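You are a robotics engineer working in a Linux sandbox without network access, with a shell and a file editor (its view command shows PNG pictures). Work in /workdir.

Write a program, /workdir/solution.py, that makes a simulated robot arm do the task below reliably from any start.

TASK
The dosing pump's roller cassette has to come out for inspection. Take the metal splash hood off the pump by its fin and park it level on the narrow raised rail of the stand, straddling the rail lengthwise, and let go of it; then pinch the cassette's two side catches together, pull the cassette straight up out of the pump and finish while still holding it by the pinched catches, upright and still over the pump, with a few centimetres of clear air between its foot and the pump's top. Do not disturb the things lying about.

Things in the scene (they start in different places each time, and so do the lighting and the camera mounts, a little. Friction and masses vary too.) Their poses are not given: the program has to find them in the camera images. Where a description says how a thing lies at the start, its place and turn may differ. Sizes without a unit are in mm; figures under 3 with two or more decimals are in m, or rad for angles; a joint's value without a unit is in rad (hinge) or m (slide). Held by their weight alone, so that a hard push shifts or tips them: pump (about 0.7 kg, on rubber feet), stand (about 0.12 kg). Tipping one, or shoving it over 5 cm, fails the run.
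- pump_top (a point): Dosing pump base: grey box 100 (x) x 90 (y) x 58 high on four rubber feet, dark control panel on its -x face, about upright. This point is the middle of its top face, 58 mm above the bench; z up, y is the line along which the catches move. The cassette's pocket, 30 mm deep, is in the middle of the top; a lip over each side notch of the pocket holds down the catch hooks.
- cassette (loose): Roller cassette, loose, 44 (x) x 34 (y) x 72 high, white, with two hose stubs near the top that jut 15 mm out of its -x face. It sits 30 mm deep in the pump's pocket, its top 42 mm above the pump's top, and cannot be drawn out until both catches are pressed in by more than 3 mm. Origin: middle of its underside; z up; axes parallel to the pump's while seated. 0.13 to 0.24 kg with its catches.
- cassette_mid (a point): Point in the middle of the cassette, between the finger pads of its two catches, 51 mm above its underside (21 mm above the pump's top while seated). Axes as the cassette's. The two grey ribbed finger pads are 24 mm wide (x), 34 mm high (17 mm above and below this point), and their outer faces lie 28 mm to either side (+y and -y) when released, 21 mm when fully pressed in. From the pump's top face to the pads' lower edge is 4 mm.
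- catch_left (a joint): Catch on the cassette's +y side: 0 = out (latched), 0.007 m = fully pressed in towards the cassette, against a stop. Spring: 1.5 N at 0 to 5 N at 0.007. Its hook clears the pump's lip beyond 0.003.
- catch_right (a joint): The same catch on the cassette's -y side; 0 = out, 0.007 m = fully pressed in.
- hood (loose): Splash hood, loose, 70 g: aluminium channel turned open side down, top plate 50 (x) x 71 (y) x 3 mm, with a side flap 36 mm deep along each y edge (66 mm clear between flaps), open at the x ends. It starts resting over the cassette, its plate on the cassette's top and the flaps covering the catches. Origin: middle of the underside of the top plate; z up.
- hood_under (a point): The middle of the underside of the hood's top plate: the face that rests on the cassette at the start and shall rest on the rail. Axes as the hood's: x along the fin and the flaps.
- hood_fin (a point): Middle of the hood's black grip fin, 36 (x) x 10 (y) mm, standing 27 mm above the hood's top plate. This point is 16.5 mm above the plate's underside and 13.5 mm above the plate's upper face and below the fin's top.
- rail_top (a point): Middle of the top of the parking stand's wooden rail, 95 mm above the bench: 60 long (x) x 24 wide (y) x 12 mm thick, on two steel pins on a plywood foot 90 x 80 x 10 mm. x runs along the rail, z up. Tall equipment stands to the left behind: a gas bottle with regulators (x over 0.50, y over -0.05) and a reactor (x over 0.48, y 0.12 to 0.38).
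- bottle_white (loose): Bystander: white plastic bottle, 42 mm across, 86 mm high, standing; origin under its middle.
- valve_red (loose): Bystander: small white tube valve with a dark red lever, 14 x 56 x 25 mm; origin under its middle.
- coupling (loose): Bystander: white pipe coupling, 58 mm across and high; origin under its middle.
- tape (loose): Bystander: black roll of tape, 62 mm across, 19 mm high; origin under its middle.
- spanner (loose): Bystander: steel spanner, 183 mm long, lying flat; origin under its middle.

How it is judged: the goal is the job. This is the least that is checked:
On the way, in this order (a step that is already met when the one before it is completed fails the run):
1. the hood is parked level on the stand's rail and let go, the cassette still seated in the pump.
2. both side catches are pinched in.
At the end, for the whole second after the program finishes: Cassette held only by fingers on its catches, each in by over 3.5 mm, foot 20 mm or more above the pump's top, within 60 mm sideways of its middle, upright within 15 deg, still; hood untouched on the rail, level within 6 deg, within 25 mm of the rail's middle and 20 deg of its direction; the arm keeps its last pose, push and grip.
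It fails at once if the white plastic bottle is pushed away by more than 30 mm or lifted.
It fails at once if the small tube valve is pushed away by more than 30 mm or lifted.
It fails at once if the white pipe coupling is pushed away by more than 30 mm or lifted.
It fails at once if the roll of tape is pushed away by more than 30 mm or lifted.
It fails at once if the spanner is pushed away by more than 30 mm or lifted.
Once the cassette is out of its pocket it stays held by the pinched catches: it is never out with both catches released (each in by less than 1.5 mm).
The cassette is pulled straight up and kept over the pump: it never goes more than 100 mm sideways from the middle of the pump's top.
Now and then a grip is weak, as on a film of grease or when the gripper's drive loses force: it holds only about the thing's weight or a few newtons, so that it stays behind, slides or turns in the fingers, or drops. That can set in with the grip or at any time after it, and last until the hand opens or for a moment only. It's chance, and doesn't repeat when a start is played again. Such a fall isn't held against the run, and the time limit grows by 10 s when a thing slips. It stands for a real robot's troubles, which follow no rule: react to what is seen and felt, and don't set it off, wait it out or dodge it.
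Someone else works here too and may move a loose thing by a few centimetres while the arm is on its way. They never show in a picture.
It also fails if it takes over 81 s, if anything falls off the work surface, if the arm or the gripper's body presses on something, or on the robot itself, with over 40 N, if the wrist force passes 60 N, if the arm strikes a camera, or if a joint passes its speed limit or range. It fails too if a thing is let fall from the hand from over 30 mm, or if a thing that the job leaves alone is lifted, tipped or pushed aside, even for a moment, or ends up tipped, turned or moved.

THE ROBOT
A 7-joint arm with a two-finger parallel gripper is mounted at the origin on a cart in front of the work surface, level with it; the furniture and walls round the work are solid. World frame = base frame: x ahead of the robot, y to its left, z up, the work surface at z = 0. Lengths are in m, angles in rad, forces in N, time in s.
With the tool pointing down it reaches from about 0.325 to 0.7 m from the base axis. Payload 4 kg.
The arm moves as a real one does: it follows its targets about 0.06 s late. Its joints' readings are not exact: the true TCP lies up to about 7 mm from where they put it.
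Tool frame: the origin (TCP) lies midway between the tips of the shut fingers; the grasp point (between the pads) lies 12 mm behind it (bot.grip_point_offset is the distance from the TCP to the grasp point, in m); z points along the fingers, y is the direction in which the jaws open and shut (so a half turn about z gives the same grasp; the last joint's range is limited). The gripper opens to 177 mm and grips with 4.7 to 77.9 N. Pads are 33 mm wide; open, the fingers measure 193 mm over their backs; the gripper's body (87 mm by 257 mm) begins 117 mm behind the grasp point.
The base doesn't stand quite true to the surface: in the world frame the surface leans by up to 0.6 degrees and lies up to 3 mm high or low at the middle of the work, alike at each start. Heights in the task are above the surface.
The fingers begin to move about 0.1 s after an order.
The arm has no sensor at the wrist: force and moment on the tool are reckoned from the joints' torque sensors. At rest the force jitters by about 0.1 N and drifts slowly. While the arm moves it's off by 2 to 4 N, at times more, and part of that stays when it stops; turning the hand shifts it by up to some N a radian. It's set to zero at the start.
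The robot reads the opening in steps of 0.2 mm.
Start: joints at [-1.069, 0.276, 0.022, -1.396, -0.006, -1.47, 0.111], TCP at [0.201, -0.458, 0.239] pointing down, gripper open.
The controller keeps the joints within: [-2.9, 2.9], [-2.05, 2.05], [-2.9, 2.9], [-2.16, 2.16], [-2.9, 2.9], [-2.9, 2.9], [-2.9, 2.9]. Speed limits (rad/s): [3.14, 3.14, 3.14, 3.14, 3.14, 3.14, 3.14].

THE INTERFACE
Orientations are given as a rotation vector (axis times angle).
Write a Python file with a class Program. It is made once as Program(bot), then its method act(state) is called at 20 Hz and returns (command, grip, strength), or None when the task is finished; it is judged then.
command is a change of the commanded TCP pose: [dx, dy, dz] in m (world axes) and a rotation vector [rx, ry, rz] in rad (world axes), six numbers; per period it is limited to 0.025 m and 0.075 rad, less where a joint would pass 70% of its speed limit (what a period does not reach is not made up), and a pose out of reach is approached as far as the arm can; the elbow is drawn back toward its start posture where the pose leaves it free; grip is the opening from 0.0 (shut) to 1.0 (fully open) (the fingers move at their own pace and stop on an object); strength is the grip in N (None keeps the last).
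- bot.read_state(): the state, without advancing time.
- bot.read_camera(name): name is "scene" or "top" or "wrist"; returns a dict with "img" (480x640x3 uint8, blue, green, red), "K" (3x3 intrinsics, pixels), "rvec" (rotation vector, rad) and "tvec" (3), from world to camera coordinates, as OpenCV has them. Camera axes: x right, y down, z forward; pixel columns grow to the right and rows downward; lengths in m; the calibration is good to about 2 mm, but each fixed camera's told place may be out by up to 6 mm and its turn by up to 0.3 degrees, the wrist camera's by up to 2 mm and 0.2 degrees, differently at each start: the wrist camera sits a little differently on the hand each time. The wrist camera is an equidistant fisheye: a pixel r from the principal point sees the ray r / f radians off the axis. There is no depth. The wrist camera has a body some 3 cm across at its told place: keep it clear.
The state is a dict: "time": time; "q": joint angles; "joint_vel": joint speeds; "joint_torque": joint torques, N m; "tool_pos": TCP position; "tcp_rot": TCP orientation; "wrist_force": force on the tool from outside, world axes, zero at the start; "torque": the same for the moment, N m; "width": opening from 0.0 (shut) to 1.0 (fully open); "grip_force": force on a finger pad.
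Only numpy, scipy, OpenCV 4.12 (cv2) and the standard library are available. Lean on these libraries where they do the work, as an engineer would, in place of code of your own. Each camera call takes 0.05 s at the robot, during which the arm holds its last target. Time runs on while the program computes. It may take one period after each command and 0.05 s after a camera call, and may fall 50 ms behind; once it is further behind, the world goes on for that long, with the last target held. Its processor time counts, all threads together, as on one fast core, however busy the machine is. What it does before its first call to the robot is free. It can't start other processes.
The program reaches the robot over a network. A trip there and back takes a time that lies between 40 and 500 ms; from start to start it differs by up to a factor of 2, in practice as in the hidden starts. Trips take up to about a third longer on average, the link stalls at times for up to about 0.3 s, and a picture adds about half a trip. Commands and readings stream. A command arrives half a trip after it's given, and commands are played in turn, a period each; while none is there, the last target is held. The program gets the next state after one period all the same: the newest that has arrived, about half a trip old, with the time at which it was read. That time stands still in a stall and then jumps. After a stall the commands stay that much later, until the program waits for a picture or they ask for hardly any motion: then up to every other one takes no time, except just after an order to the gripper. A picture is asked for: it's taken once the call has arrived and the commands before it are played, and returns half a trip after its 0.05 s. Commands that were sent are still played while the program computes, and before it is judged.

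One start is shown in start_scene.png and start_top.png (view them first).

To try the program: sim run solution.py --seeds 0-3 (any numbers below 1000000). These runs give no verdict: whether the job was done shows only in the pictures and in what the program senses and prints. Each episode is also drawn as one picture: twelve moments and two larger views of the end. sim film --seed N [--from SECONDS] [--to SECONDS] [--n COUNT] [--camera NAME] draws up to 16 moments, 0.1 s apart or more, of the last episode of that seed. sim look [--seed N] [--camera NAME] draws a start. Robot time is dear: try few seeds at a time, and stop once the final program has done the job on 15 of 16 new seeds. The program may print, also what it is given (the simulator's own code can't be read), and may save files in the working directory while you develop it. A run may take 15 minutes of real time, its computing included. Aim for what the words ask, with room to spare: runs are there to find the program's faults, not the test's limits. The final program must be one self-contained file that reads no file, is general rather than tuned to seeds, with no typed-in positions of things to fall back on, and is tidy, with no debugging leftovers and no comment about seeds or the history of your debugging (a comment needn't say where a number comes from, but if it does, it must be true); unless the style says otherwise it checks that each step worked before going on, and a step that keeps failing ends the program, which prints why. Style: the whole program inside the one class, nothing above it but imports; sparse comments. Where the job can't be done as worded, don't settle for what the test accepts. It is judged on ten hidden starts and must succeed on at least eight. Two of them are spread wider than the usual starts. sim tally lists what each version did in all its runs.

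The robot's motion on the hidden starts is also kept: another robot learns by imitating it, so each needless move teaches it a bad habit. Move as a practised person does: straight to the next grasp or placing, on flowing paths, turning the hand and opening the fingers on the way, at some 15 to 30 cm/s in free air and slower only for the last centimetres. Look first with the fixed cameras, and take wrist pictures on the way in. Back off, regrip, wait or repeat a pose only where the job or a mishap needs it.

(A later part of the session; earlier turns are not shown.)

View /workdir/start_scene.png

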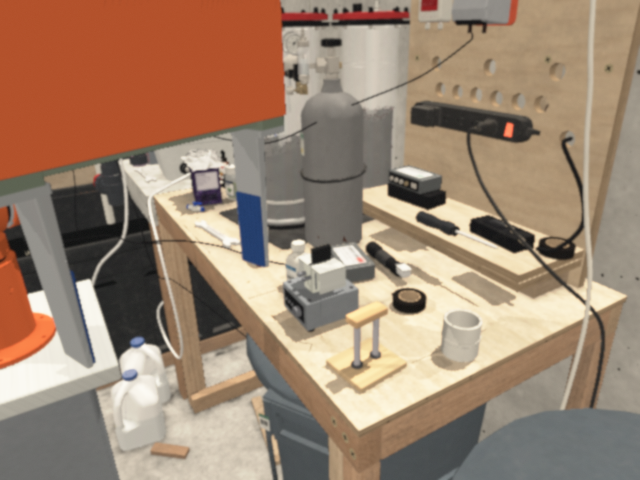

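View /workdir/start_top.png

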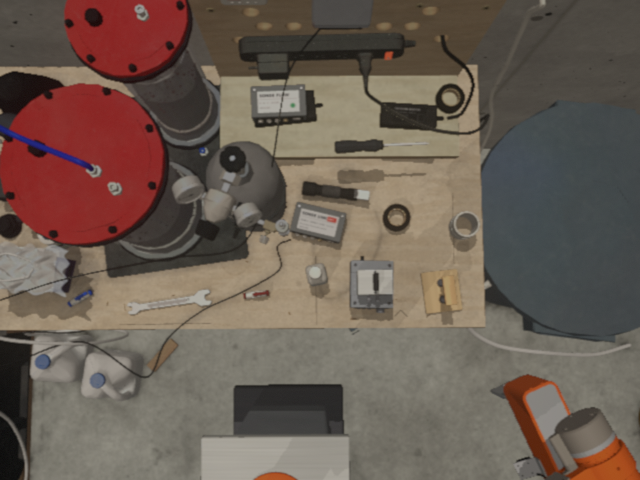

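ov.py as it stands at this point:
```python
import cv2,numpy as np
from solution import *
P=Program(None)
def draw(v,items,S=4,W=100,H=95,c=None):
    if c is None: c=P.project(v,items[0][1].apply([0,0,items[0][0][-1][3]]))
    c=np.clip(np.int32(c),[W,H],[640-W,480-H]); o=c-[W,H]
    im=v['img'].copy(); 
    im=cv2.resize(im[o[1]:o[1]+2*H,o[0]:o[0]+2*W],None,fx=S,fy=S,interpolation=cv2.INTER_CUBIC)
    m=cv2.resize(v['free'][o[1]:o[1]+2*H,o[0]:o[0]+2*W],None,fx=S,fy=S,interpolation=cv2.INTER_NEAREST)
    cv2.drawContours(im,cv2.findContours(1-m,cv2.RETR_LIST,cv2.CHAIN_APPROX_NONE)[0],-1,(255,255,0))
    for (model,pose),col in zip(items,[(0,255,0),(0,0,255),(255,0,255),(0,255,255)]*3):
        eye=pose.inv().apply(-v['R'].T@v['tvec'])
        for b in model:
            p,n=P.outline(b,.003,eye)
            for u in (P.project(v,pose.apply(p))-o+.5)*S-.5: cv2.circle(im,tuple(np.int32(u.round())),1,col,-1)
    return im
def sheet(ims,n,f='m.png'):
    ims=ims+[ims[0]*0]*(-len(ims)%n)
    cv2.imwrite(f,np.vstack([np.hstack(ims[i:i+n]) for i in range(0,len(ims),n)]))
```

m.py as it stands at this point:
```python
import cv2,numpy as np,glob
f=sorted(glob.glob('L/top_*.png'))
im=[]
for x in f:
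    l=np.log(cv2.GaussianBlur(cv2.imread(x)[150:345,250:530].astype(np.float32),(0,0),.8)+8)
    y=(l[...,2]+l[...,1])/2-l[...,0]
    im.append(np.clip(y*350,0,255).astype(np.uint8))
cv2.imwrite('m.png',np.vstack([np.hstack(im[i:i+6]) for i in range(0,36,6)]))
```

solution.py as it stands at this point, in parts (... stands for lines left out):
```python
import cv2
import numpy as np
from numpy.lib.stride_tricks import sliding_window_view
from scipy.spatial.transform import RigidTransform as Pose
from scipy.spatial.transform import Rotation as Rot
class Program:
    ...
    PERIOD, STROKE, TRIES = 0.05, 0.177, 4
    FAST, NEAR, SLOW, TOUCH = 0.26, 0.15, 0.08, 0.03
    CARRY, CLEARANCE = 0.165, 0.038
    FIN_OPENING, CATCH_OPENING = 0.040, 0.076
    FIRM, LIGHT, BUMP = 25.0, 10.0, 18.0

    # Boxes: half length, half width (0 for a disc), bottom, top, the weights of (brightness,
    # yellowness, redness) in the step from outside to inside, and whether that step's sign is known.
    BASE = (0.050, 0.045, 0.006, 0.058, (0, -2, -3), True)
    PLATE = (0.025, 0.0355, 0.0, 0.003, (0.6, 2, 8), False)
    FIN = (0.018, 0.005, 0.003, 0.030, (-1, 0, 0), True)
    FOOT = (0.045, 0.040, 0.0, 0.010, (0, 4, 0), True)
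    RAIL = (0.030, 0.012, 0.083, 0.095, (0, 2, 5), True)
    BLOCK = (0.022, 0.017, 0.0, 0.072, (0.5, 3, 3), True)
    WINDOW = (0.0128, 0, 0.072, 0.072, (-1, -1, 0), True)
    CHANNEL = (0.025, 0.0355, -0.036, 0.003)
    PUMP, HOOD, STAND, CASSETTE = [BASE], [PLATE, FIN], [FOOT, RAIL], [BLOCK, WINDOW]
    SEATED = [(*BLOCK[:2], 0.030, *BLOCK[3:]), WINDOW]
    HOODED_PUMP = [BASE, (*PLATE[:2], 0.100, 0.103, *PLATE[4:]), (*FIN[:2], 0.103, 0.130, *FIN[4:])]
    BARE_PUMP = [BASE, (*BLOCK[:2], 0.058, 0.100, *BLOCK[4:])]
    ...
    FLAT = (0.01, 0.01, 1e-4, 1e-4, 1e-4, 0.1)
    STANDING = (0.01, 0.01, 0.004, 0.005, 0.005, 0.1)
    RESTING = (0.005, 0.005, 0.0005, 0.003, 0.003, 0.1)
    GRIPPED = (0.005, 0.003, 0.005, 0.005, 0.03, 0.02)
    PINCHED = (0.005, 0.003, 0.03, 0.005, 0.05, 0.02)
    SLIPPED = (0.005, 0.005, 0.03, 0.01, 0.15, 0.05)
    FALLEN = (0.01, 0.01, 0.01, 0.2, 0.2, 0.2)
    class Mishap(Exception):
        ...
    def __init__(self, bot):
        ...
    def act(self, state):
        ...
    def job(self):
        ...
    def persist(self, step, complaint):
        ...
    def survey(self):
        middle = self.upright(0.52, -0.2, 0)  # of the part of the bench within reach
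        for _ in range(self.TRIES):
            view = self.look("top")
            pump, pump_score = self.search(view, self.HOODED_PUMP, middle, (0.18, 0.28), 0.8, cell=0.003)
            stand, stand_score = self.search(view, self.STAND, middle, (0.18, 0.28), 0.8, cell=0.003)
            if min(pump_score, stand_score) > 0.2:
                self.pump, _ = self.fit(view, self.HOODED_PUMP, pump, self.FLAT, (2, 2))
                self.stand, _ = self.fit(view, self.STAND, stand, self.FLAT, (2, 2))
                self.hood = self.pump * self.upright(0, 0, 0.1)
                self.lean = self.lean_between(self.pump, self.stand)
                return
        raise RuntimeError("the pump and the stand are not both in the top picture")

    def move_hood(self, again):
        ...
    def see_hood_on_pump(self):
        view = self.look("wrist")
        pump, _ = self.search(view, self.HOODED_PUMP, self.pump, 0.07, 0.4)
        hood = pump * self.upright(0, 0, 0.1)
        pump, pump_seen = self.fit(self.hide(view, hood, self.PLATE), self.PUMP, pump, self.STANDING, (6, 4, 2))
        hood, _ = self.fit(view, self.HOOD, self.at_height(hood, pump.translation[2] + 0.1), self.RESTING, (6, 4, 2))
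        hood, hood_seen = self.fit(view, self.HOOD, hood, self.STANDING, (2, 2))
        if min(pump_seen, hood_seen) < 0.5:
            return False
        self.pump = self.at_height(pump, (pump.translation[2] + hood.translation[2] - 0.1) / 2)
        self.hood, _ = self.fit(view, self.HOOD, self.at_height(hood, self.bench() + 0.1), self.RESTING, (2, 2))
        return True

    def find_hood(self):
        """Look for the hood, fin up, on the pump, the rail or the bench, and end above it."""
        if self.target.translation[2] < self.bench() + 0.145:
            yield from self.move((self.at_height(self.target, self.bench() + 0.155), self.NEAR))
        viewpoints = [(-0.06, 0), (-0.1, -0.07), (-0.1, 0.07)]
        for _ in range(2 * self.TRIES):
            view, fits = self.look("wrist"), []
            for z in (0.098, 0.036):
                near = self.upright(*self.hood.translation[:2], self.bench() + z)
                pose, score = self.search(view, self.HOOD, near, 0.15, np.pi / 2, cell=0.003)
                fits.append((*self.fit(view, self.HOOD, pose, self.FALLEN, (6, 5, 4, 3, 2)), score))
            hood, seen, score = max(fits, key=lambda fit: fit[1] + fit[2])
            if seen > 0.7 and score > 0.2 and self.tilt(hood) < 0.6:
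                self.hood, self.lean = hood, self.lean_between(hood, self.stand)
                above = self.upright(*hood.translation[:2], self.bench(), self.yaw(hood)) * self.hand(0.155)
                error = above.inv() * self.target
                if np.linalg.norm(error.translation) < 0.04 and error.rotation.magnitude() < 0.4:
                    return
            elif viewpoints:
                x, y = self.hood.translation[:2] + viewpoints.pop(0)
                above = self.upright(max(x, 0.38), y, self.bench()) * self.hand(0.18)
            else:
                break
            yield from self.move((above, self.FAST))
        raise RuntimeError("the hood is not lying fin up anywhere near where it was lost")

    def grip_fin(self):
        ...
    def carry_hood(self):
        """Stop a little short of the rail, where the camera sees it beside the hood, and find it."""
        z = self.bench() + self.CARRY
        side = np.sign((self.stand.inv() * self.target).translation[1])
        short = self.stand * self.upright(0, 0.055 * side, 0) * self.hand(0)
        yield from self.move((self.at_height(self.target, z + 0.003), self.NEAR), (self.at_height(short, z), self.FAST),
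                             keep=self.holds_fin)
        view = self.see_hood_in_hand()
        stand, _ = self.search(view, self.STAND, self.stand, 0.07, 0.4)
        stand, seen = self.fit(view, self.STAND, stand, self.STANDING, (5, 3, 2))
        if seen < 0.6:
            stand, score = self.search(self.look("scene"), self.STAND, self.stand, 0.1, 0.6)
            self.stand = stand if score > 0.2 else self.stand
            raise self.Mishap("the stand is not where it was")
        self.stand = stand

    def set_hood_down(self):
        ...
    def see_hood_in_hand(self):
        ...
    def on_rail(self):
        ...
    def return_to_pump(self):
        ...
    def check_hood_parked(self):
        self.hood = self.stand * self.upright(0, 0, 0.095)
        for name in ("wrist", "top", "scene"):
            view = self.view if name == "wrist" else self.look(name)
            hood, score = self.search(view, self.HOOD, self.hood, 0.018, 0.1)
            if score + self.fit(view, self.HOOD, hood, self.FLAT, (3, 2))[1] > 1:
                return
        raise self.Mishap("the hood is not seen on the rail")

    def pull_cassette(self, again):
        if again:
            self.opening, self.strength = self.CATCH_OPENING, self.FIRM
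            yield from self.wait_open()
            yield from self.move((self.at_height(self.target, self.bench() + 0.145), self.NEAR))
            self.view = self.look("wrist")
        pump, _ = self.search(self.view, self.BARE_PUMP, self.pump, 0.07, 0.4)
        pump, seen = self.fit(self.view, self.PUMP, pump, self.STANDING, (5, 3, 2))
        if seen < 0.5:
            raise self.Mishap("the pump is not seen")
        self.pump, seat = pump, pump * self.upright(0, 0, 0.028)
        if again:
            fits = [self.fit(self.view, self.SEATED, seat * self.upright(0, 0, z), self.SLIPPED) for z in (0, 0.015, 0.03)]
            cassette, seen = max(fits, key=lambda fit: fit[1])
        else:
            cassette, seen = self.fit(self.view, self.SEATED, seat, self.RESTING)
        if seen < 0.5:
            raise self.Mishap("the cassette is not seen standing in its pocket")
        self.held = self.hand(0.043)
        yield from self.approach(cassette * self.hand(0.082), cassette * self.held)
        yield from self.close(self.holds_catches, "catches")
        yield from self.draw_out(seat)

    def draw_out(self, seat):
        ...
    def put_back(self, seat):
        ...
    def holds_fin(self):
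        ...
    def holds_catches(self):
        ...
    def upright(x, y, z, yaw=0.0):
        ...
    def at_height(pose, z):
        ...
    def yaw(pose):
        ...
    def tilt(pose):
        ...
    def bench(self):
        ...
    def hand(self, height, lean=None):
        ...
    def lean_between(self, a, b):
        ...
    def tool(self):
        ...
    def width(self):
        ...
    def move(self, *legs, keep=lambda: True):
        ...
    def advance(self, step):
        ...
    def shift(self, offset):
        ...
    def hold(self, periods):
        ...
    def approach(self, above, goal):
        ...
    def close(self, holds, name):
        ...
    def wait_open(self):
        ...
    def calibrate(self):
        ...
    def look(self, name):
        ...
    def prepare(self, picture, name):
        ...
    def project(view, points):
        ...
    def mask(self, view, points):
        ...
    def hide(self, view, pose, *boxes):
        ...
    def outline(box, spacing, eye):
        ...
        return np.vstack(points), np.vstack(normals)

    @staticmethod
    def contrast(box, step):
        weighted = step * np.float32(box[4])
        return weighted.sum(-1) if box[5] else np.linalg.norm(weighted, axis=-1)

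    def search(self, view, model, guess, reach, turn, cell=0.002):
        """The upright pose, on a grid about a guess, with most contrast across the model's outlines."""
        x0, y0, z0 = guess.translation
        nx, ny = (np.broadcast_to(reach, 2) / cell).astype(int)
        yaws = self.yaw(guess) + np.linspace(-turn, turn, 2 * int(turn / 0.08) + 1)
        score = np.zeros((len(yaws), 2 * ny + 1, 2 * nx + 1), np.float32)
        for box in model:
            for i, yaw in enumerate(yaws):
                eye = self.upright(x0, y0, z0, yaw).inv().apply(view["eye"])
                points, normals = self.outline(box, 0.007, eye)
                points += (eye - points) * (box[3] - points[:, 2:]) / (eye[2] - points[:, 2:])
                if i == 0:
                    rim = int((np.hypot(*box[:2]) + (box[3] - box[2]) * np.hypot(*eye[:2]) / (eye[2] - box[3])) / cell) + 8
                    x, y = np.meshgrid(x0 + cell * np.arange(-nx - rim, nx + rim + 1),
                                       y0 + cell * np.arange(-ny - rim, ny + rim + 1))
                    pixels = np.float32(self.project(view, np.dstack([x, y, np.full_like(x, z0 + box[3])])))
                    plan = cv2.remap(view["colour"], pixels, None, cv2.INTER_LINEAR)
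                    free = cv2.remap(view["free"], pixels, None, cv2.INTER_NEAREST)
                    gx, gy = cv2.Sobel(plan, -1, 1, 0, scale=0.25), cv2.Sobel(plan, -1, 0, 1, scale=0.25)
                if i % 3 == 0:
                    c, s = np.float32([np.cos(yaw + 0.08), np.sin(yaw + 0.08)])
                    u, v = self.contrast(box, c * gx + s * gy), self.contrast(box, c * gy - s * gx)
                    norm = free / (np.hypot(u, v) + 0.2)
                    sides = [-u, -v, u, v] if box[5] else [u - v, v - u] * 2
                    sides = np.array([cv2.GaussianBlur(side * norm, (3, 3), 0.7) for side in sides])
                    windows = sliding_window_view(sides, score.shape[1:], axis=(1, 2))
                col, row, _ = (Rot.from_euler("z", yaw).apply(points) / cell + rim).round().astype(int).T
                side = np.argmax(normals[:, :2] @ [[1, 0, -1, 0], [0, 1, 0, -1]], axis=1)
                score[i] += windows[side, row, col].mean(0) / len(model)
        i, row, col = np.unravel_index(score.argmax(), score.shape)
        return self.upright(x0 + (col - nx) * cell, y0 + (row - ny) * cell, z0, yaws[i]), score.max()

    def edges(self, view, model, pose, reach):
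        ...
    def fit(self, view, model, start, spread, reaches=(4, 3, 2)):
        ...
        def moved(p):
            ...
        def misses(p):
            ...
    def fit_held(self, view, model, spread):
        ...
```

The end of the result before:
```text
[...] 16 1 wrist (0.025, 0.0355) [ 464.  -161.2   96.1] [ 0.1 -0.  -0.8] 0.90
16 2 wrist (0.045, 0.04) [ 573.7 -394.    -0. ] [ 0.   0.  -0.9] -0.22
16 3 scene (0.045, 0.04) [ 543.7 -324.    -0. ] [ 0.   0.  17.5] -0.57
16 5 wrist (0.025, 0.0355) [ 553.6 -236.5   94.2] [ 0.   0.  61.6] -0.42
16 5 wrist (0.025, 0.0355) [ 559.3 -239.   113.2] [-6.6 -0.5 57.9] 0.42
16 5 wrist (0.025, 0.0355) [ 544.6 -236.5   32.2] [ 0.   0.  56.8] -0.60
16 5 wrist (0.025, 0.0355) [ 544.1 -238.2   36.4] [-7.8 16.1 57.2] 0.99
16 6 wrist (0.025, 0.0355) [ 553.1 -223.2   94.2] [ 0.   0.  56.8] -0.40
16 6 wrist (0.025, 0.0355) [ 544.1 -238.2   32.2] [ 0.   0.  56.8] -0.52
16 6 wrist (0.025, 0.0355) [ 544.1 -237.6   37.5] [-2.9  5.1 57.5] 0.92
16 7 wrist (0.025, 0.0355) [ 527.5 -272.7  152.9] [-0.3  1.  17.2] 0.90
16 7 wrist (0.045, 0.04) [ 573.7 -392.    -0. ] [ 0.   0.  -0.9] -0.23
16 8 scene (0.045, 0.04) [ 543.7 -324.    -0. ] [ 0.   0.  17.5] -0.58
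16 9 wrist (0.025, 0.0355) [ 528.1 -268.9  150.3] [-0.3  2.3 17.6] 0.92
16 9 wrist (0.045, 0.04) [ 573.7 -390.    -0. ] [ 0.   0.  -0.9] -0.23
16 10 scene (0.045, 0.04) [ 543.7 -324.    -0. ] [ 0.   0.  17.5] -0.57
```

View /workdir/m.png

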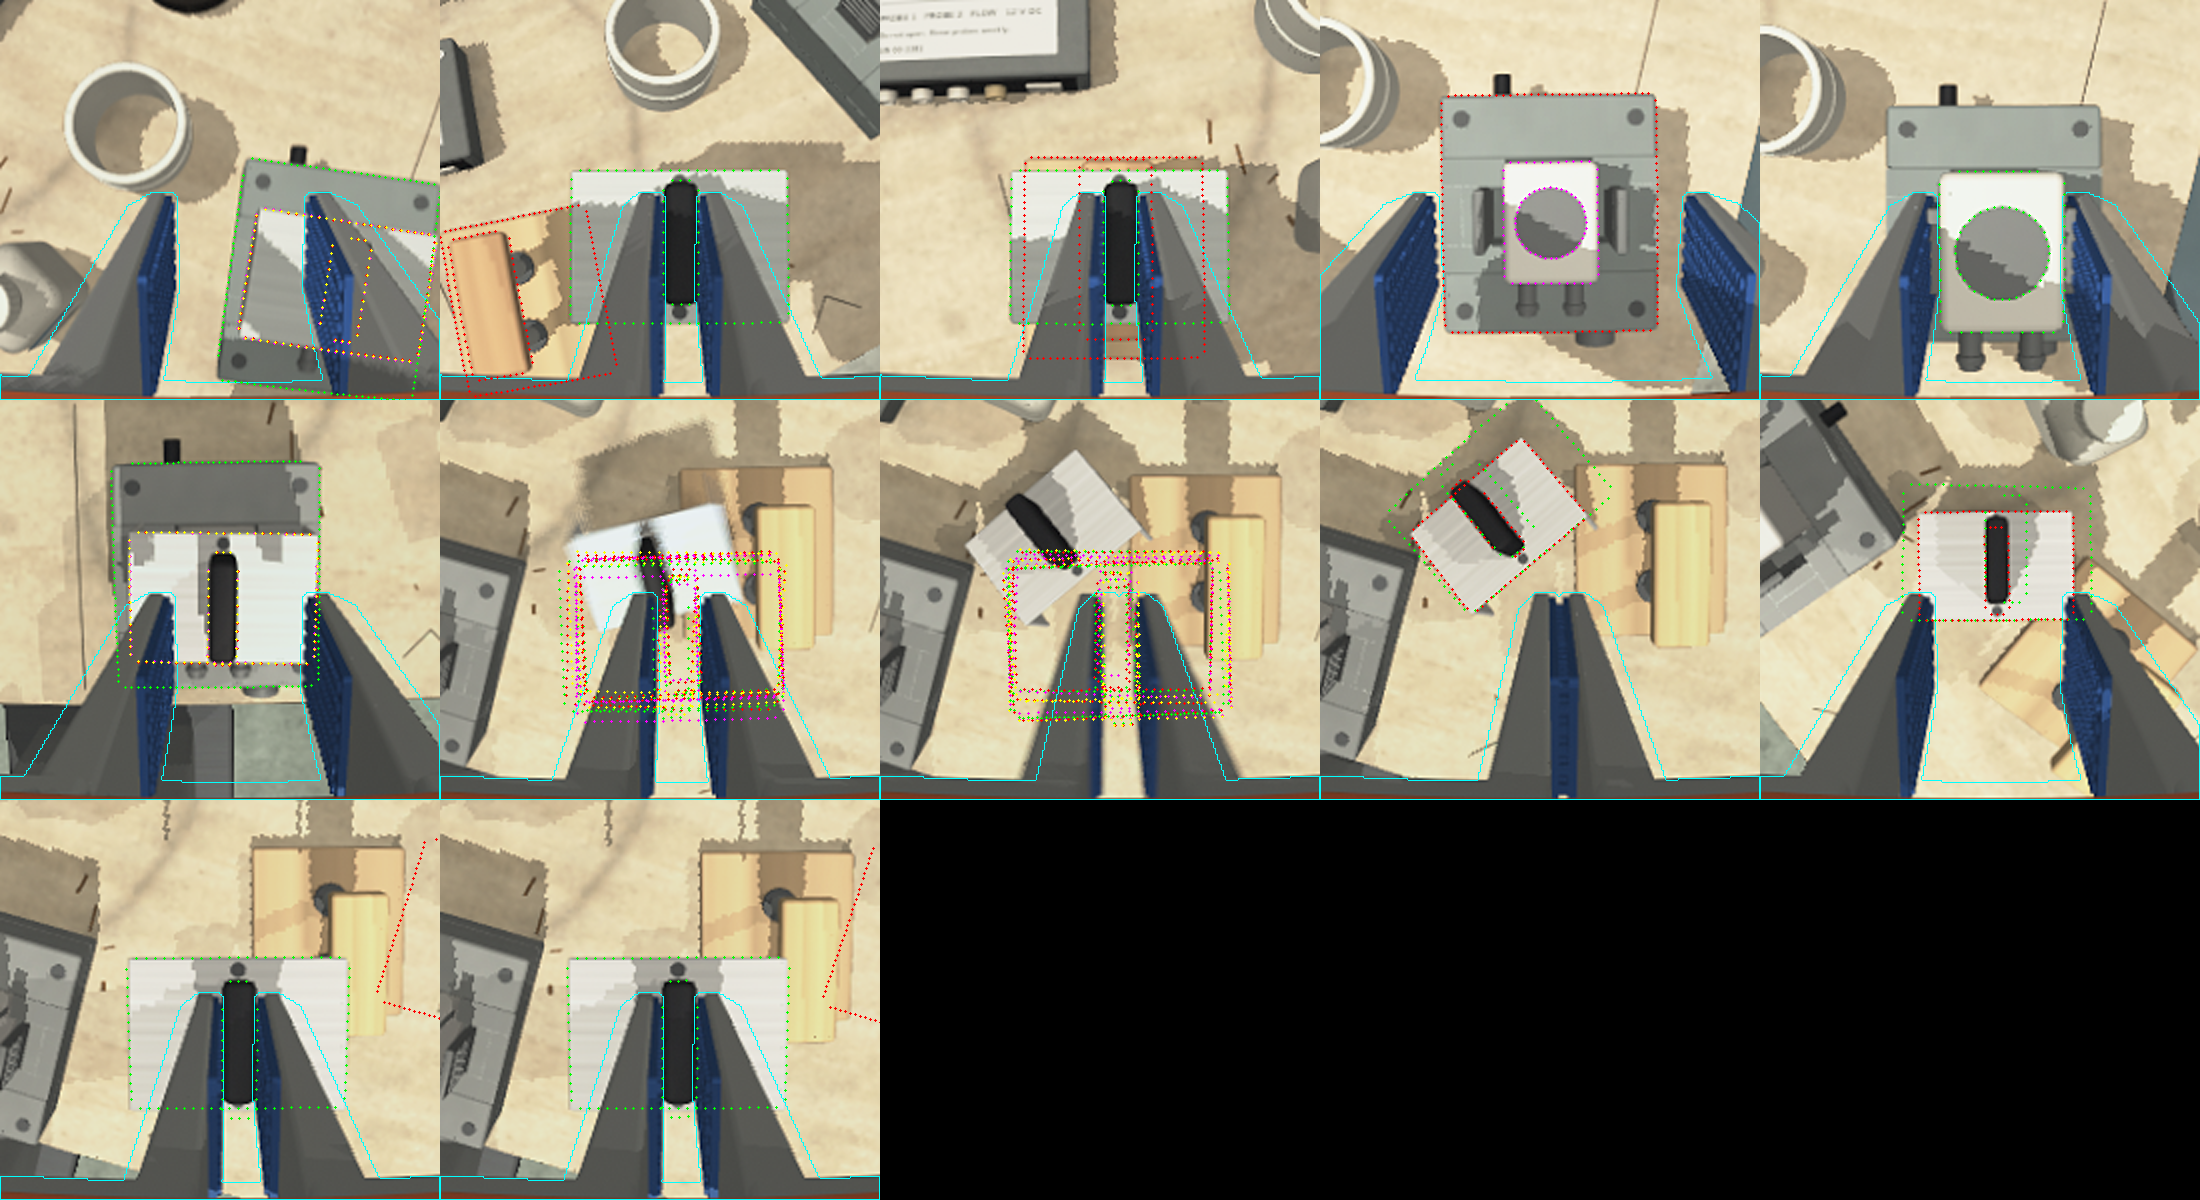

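```bash
cd /workdir; cat > a.py <<'E'
import pickle
from ov import *
ims=[]
for n,i in ((16,7),(9,2),(10,2),(11,2),(7,2),(14,5),(15,2),(8,2)):
    log,pics,fits,m,P.sideways=pickle.load(open('d/e%03d.pk'%n,'rb')); P.mount=Pose.from_matrix(m)
    P.state=pics[i][2]; v=P.prepare(dict(pics[i][1]),'wrist'); st=Pose.from_matrix([f for f in fits if f[3]>0 and f[1][0][0]==.045][0][2])
    c=np.int32(P.project(v,st.apply([0,0,.04]))); sl=np.s_[max(c[1]-80,0):max(c[1]-80,0)+160,c[0]-80:c[0]+80]
    C=v['colour'][sl]; g=lambda x:np.dstack([np.uint8(np.clip(x,0,255))]*3)
    ims.append(cv2.resize(np.hstack([v['img'][sl],g(C[...,1]*400),g(C[...,2]*900+30)]),None,fx=2,fy=2))
sheet(ims,2)
E
python3 a.py
```

View /workdir/m.png

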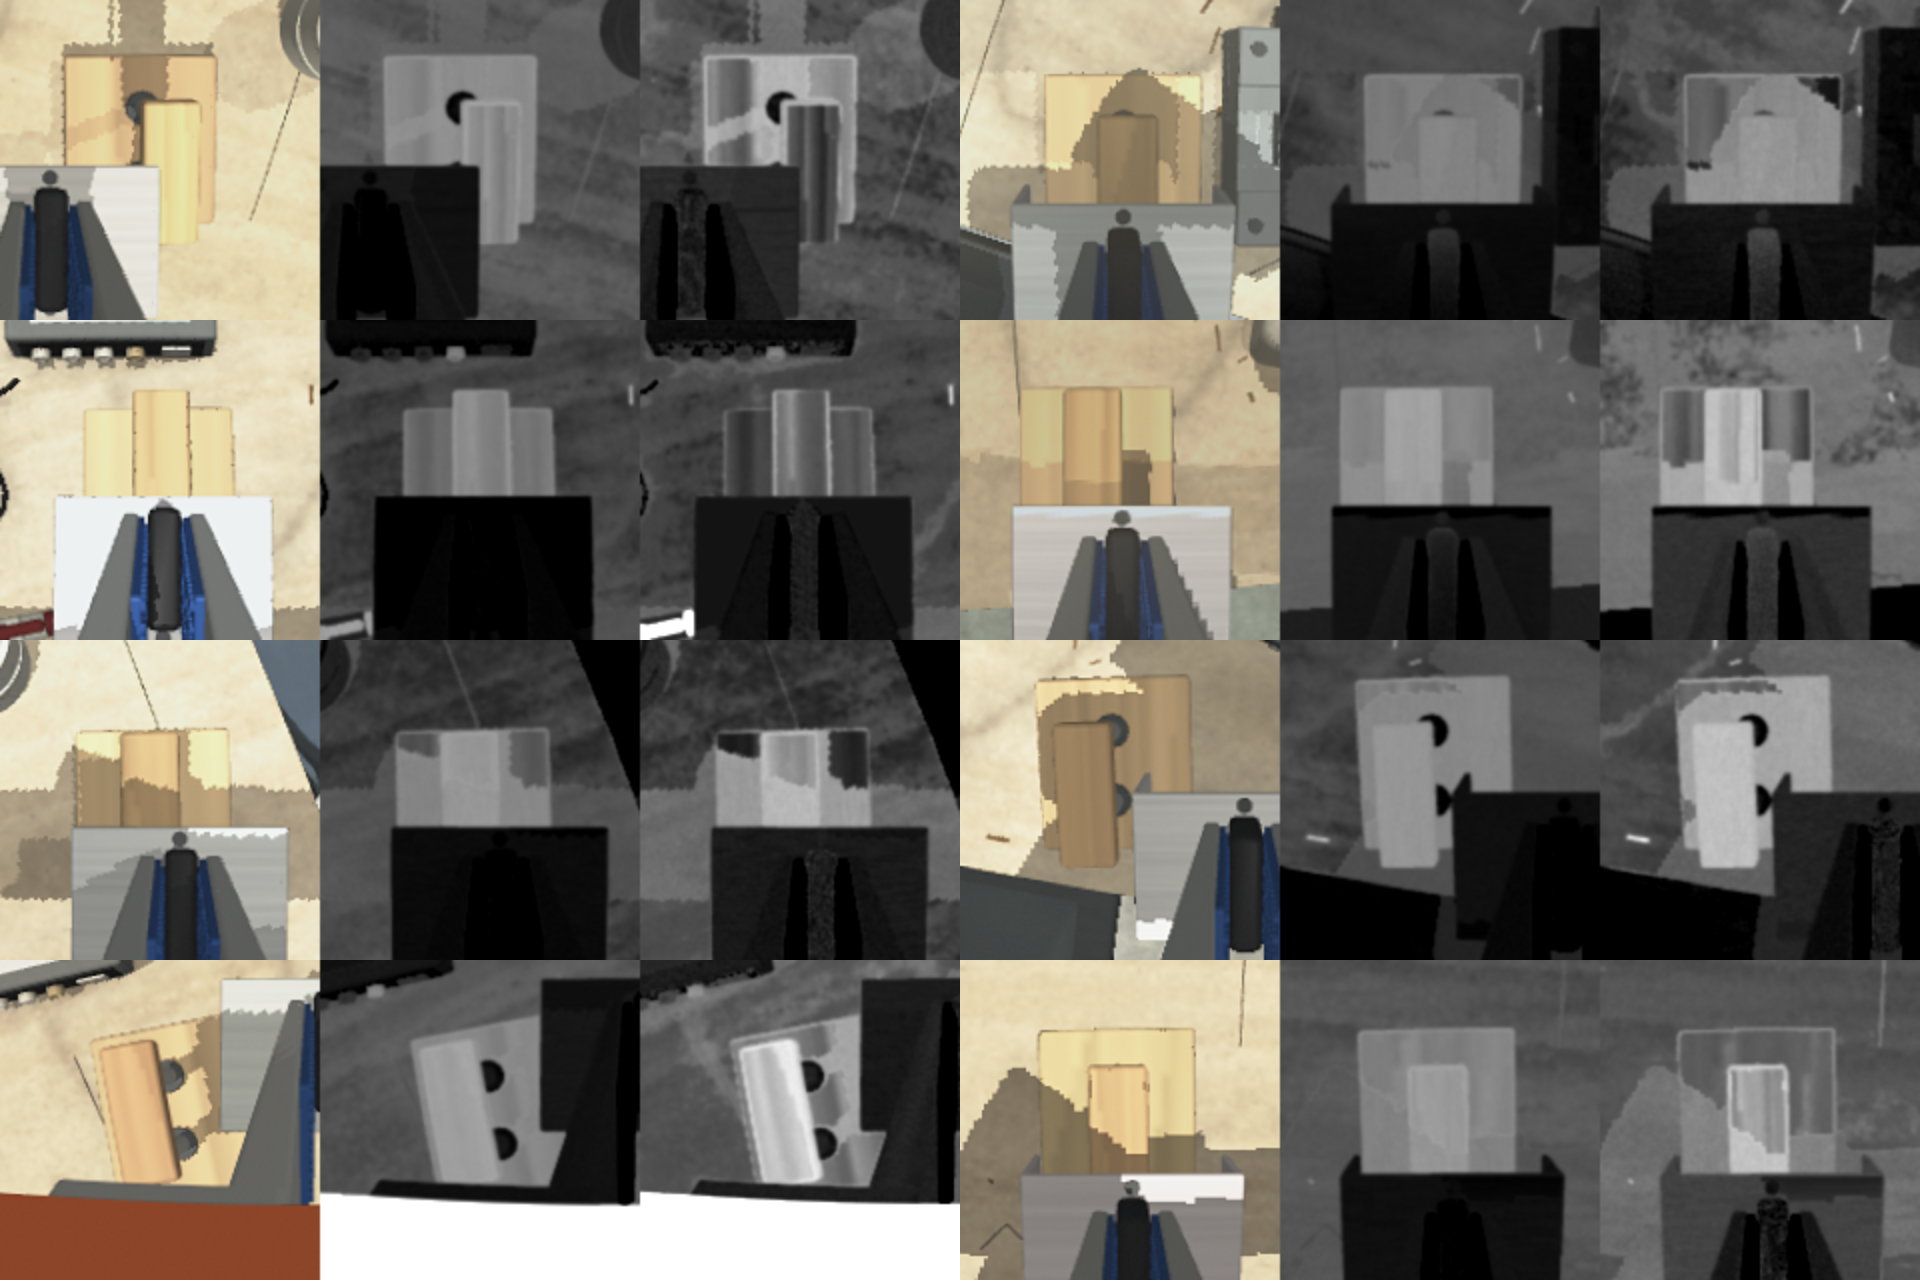

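```bash
cd /workdir; python3 - <<'E'
s=open('solution.py').read()
s=s.replace('''        i, row, col = np.unravel_index(score.argmax(), score.shape)
        return self.upright(x0 + (col - nx) * cell, y0 + (row - ny) * cell, z0, yaws[i]), score.max()
''','''        peaks = []
        while len(peaks) < 4 and score.max() > 0.6 * (peaks[0][1] if peaks else 0):
            i, row, col = np.unravel_index(score.argmax(), score.shape)
            peaks.append((self.upright(x0 + (col - nx) * cell, y0 + (row - ny) * cell, z0, yaws[i]), score.max()))
            score[max(i - 3, 0):i + 4, max(row - 4, 0):row + 5, max(col - 4, 0):col + 5] = 0
        return peaks

    def locate(self, view, model, guess, reach, turn, spread, cell=0.002):
        """Search, then fit each candidate. Returns the best's pose, share of outline found and score."""
        reaches = (5, 4, 3, 2) if view["fisheye"] else (3, 2)
        fits = [(*self.fit(view, model, pose, spread, reaches), score)
                for pose, score in self.search(view, model, guess, reach, turn, cell)]
        return max(fits, key=lambda fit: fit[1] + fit[2], default=(guess, 0.0, 0.0))
''')
s=s.replace('''turn, cell=0.002):
        """The upright pose, on a grid about a guess, with most contrast across the model's outlines."""''','''turn, cell):
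        """The upright poses, on a grid about a guess, with most contrast across the model's outlines."""''')
a=s.index("            pump, pump_score"); b=s.index("                self.hood = self.pump * self.upright(0, 0, 0.1)\n")
s=s[:a]+'''            self.pump, _, pump_score = self.locate(view, self.HOODED_PUMP, middle, (0.18, 0.28), 0.8, self.FLAT, 0.003)
            self.stand, _, stand_score = self.locate(view, self.STAND, middle, (0.18, 0.28), 0.8, self.FLAT, 0.003)
            if min(pump_score, stand_score) > 0.2:
'''+s[b:]
s=s.replace("pump, _ = self.search(view, self.HOODED_PUMP, self.pump, 0.07, 0.4)","pump, _, _ = self.locate(view, self.HOODED_PUMP, self.pump, 0.07, 0.4, self.FLAT)")
s=s.replace('''                pose, score = self.search(view, self.HOOD, near, 0.15, np.pi / 2, cell=0.003)
                fits.append((*self.fit(view, self.HOOD, pose, self.FALLEN, (6, 5, 4, 3, 2)), score))
''','''                fits.append(self.locate(view, self.HOOD, near, 0.15, np.pi / 2, self.FALLEN, 0.003))
''')
s=s.replace('''        stand, _ = self.search(view, self.STAND, self.stand, 0.07, 0.4)
        stand, seen = self.fit(view, self.STAND, stand, self.STANDING, (5, 3, 2))
        if seen < 0.6:
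            stand, score = self.search(self.look("scene"), self.STAND, self.stand, 0.1, 0.6)
''','''        stand, seen, _ = self.locate(view, self.STAND, self.stand, 0.07, 0.4, self.STANDING)
        if seen < 0.5:
            stand, _, score = self.locate(self.look("scene"), self.STAND, self.stand, 0.1, 0.6, self.FLAT)
''')
s=s.replace('''            hood, score = self.search(view, self.HOOD, self.hood, 0.018, 0.1)
            if score + self.fit(view, self.HOOD, hood, self.FLAT, (3, 2))[1] > 1:
''','''            _, seen, score = self.locate(view, self.HOOD, self.hood, 0.018, 0.1, self.FLAT)
            if seen + score > 1:
''')
s=s.replace("pump, _ = self.search(self.view, self.BARE_PUMP, self.pump, 0.07, 0.4)","pump, _, _ = self.locate(self.view, self.BARE_PUMP, self.pump, 0.07, 0.4, self.FLAT)")
s=s.replace("(0, 2, 5), True)","(0, 4, 0), True)")
open('solution.py','w').write(s)
s=open('tail.py').read()
s=s[:s.index("    def search")]+'''    def locate(s,view,model,*a,**k):
        n=len(s.fits); p,q,sc=super().locate(view,model,*a,**k); del s.fits[n:]
        s.fits.append((view['id'],model,p.as_matrix(),q)); return p,q,sc
'''
open('tail.py','w').write(s)
E
cat > a.py <<'E'
import pickle,glob
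from ov import *
np.set_printoptions(precision=2,suppress=True,linewidth=200)
for RW in (((0,4,0),True),((.7,3,3),False),((0,4,1),True)):
  M=[P.FOOT,(*P.RAIL[:4],*RW)]; print(RW)
  for n,i in ((16,7),(16,9),(9,2),(10,2),(11,2),(7,2),(14,5),(15,2),(8,2),(6,2),(12,4)):
    log,pics,fits,m,P.sideways=pickle.load(open('d/e%03d.pk'%n,'rb')); P.mount=Pose.from_matrix(m)
    P.state=pics[i][2]; v=P.prepare(dict(pics[i][1]),'wrist'); st=Pose.from_matrix([f for f in fits if f[3]>0 and f[1][0][0]==.045][0][2])
    h=Pose.from_matrix([f for f in fits if f[0]==i][0][2]); v=P.hide(v,h,P.CHANNEL)
    pk=P.search(v,M,st,.07,.4,.002); p,q,sc=P.locate(v,M,st,.07,.4,P.STANDING)
    print(n,(p.translation*1e3).round(1),'%.3f %.2f %.2f'%(P.yaw(p),q,sc),[(round(float(s),2),round(float(P.fit(v,M,x,P.STANDING,(5,4,3,2))[1]),2)) for x,s in pk])
d=pickle.load(open(sorted(glob.glob('d/s*.pk'))[0],'rb'))['top']; R=[]
for f in sorted(glob.glob('L/top_*.png')):
    c=P.prepare(dict(d,img=cv2.imread(f)),'top'); o=[]
    for M in (P.HOODED_PUMP,P.STAND):
        pk=P.search(c,M,P.upright(.52,-.2,0),(.18,.28),.8,.003); p,q,sc=P.locate(c,M,P.upright(.52,-.2,0),(.18,.28),.8,P.FLAT,.003)
        far=[s+P.fit(c,M,x,P.FLAT,(3,2))[1] for x,s in pk if np.linalg.norm(x.translation-p.translation)>.015]
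        o+=[*p.translation[:2],q,sc,max(far,default=0)]
    print(f,np.array(o))
E
python3 a.py
```

```text
((0, 4, 0), True)
16 [ 552.  -317.7   -5.7] 0.314 0.87 0.26 [(0.26, 0.87), (0.22, 0.24), (0.19, 0.17), (0.19, 0.48)]
16 [ 552.1 -317.7   -5.8] 0.316 0.85 0.28 [(0.28, 0.85), (0.22, 0.24), (0.21, 0.37), (0.19, 0.11)]
9 [ 447.5 -172.2   -2.6] 0.341 0.71 0.21 [(0.21, 0.71), (0.17, 0.42), (0.16, 0.42), (0.14, 0.55)]
10 [506.6 -89.9   0.1] -0.225 1.00 0.28 [(0.28, 1.0), (0.26, 0.67), (0.26, 0.51), (0.17, 0.14)]
11 [ 453.5 -124.9   -3. ] -0.072 0.99 0.34 [(0.34, 0.99), (0.23, 0.55), (0.22, 0.67)]
7 [ 506.  -374.    -4.4] -0.335 0.95 0.30 [(0.3, 0.95), (0.2, 0.54), (0.19, 0.24), (0.19, 0.33)]
14 [ 460.9 -228.5   -5.4] 0.190 0.87 0.43 [(0.43, 0.87), (0.32, 0.58), (0.3, 0.53), (0.26, 0.85)]
15 [ 494.6 -126.3    1.6] -0.255 0.74 0.44 [(0.44, 0.74), (0.29, 0.28), (0.27, 0.38)]
8 [ 488.6 -330.5   -5.1] 0.075 1.00 0.30 [(0.3, 1.0), (0.25, 0.64), (0.23, 0.42)]
6 [ 545.4 -401.5   -5. ] 0.031 0.91 0.33 [(0.33, 0.91), (0.26, 0.65), (0.22, 0.43), (0.21, 0.65)]
12 [ 487.1 -369.8   -4.6] -0.084 1.00 0.32 [(0.32, 1.0), (0.29, 0.72), (0.21, 0.42), (0.21, 0.74)]
((0.7, 3, 3), False)
16 [ 552.  -317.7   -6.2] 0.317 0.92 0.30 [(0.3, 0.92), (0.21, 0.5), (0.19, 0.21)]
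16 [ 552.1 -317.7   -6.3] 0.317 0.90 0.32 [(0.32, 0.9), (0.2, 0.49), (0.19, 0.19)]
9 [ 447.6 -172.2   -2.4] 0.341 0.78 0.22 [(0.22, 0.78), (0.18, 0.45), (0.15, 0.21), (0.14, 0.2)]
10 [506.6 -89.9   0.3] -0.226 0.99 0.27 [(0.27, 0.68), (0.27, 0.99), (0.18, 0.55)]
11 [ 453.6 -124.9   -3. ] -0.072 1.00 0.33 [(0.33, 1.0), (0.21, 0.54), (0.21, 0.55), (0.21, 0.67)]
7 [ 505.9 -374.    -4.2] -0.335 0.95 0.27 [(0.27, 0.95), (0.18, 0.54)]
14 [ 460.9 -228.5   -5.4] 0.190 0.93 0.38 [(0.38, 0.93), (0.25, 0.61), (0.24, 0.6)]
15 [ 494.4 -128.2   -0. ] -0.253 0.85 0.40 [(0.4, 0.85), (0.24, 0.23)]
8 [ 488.6 -330.5   -5.1] 0.076 0.99 0.29 [(0.29, 0.99), (0.23, 0.62), (0.2, 0.41)]
6 [ 545.4 -401.5   -4.8] 0.032 0.99 0.35 [(0.35, 0.99), (0.25, 0.73), (0.22, 0.75)]
12 [ 487.1 -369.8   -4.4] -0.083 1.00 0.31 [(0.31, 1.0), (0.26, 0.72), (0.2, 0.74), (0.2, 0.44)]
((0, 4, 1), True)
16 [ 552.  -317.7   -5.7] 0.314 0.88 0.24 [(0.24, 0.88), (0.22, 0.26), (0.2, 0.18), (0.19, 0.23)]
16 [ 552.1 -317.7   -5.4] 0.315 0.87 0.27 [(0.27, 0.87), (0.23, 0.24), (0.2, 0.11), (0.2, 0.3)]
9 [ 447.5 -172.1   -2.8] 0.340 0.79 0.22 [(0.22, 0.79), (0.18, 0.45), (0.16, 0.41), (0.14, 0.55)]
10 [506.6 -89.9   0.2] -0.225 1.00 0.29 [(0.29, 1.0), (0.26, 0.67), (0.26, 0.51), (0.2, 0.56)]
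11 [ 453.5 -124.9   -3. ] -0.072 1.00 0.35 [(0.35, 1.0), (0.24, 0.55), (0.23, 0.67)]
7 [ 506.  -374.    -4.4] -0.335 0.97 0.31 [(0.31, 0.97), (0.2, 0.59), (0.2, 0.23), (0.19, 0.32)]
14 [ 460.9 -228.5   -5.6] 0.190 0.89 0.45 [(0.45, 0.89), (0.33, 0.59), (0.31, 0.54), (0.27, 0.88)]
15 [ 494.5 -126.4    2.1] -0.255 0.73 0.45 [(0.45, 0.73), (0.31, 0.33), (0.28, 0.41)]
8 [ 488.6 -330.5   -5.1] 0.075 1.00 0.31 [(0.31, 1.0), (0.26, 0.64), (0.24, 0.39)]
6 [ 545.4 -401.5   -4.9] 0.032 1.00 0.37 [(0.37, 1.0), (0.29, 0.73), (0.24, 0.47), (0.23, 0.75)]
12 [ 487.1 -369.8   -4.5] -0.084 1.00 0.33 [(0.33, 1.0), (0.3, 0.72), (0.22, 0.41), (0.22, 0.74)]
L/top_100.png [ 0.62 -0.33  0.59  0.56  0.    0.46 -0.09  0.86  0.48  0.59]
L/top_101.png [ 0.49 -0.15  0.65  0.54  0.    0.48 -0.34  0.62  0.53  0.68]
L/top_102.png [ 0.54 -0.33  0.72  0.58  0.    0.5  -0.12  0.98  0.49  0.89]
L/top_103.png [ 0.49 -0.23  0.84  0.53  0.    0.44 -0.13  0.76  0.33  0.72]
L/top_104.png [ 0.46 -0.27  0.77  0.61  0.    0.51 -0.13  0.82  0.49  0.  ]
L/top_105.png [ 0.57 -0.4   0.7   0.49  0.55  0.49 -0.26  0.92  0.44  0.72]
L/top_106.png [ 0.44 -0.2   0.8   0.61  0.    0.5  -0.34  0.87  0.56  0.  ]
L/top_107.png [ 0.48 -0.26  0.75  0.55  0.    0.46 -0.13  0.71  0.37  0.67]
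L/top_108.png [ 0.47 -0.37  0.77  0.59  0.    0.48 -0.18  0.99  0.51  0.73]
L/top_109.png [ 0.56 -0.33  0.79  0.61  0.    0.44 -0.22  0.94  0.51  0.9 ]
L/top_110.png [ 0.48 -0.15  0.76  0.55  0.    0.44 -0.26  0.9   0.49  0.  ]
L/top_111.png [ 0.54 -0.34  0.6   0.61  0.    0.45 -0.09  0.83  0.49  0.78]
L/top_112.png [ 0.54 -0.37  0.73  0.6   0.    0.49 -0.14  1.    0.52  0.58]
L/top_113.png [ 0.5  -0.34  0.64  0.53  0.    0.52 -0.07  0.68  0.43  0.4 ]
L/top_114.png [ 0.49 -0.27  0.82  0.55  0.    0.49 -0.16  0.56  0.41  0.64]
L/top_115.png [ 0.55 -0.23  0.8   0.54  0.    0.46 -0.34  0.98  0.56  0.94]
L/top_116.png [ 0.49 -0.3   0.75  0.52  0.    0.5  -0.18  0.89  0.4   0.78]
L/top_117.png [ 0.45 -0.3   0.49  0.54  0.    0.49 -0.09  0.74  0.46  0.  ]
L/top_118.png [ 0.48 -0.12  0.66  0.54  0.    0.51 -0.35  0.96  0.59  0.  ]
L/top_119.png [ 0.5  -0.35  0.67  0.61  0.    0.48 -0.23  0.95  0.5   0.84]
L/top_120.png [ 0.51 -0.13  0.65  0.51  0.66  0.53 -0.28  0.78  0.49  0.72]
L/top_121.png [ 0.54 -0.29  0.55  0.57  0.    0.45 -0.07  0.7   0.43  0.83]
L/top_122.png [ 0.54 -0.35  0.86  0.56  0.    0.47 -0.14  0.71  0.43  0.51]
L/top_123.png [ 0.47 -0.17  0.78  0.59  0.    0.51 -0.34  0.93  0.55  0.84]
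L/top_124.png [ 0.44 -0.06  0.61  0.52  0.    0.48 -0.33  0.98  0.54  0.  ]
L/top_125.png [ 0.55 -0.31  0.65  0.52  0.    0.49 -0.09  0.83  0.47  0.54]
L/top_126.png [ 0.51 -0.31  0.72  0.58  0.    0.46 -0.1   0.97  0.51  1.17]
L/top_127.png [ 0.5  -0.26  0.75  0.56  0.    0.5  -0.38  0.78  0.54  0.7 ]
L/top_128.png [ 0.51 -0.33  0.89  0.62  0.    0.51 -0.13  0.99  0.55  0.89]
L/top_129.png [ 0.52 -0.24  0.73  0.61  0.    0.49 -0.38  0.63  0.56  0.76]
L/top_130.png [ 0.53 -0.19  0.74  0.56  0.    0.49 -0.29  0.89  0.54  0.89]
L/top_131.png [ 0.63 -0.35  0.6   0.56  0.    0.52 -0.15  0.89  0.46  0.85]
L/top_132.png [ 0.48 -0.13  0.63  0.54  0.    0.56 -0.28  0.73  0.51  0.  ]
L/top_133.png [ 0.49 -0.26  0.7   0.52  0.    0.49 -0.1   0.9   0.46  0.53]
L/top_134.png [ 0.47 -0.29  0.76  0.6   0.    0.47 -0.16  0.4   0.29  0.5 ]
L/top_135.png [ 0.47 -0.17  0.65  0.53  0.    0.48 -0.37  0.8   0.58  0.  ]
```

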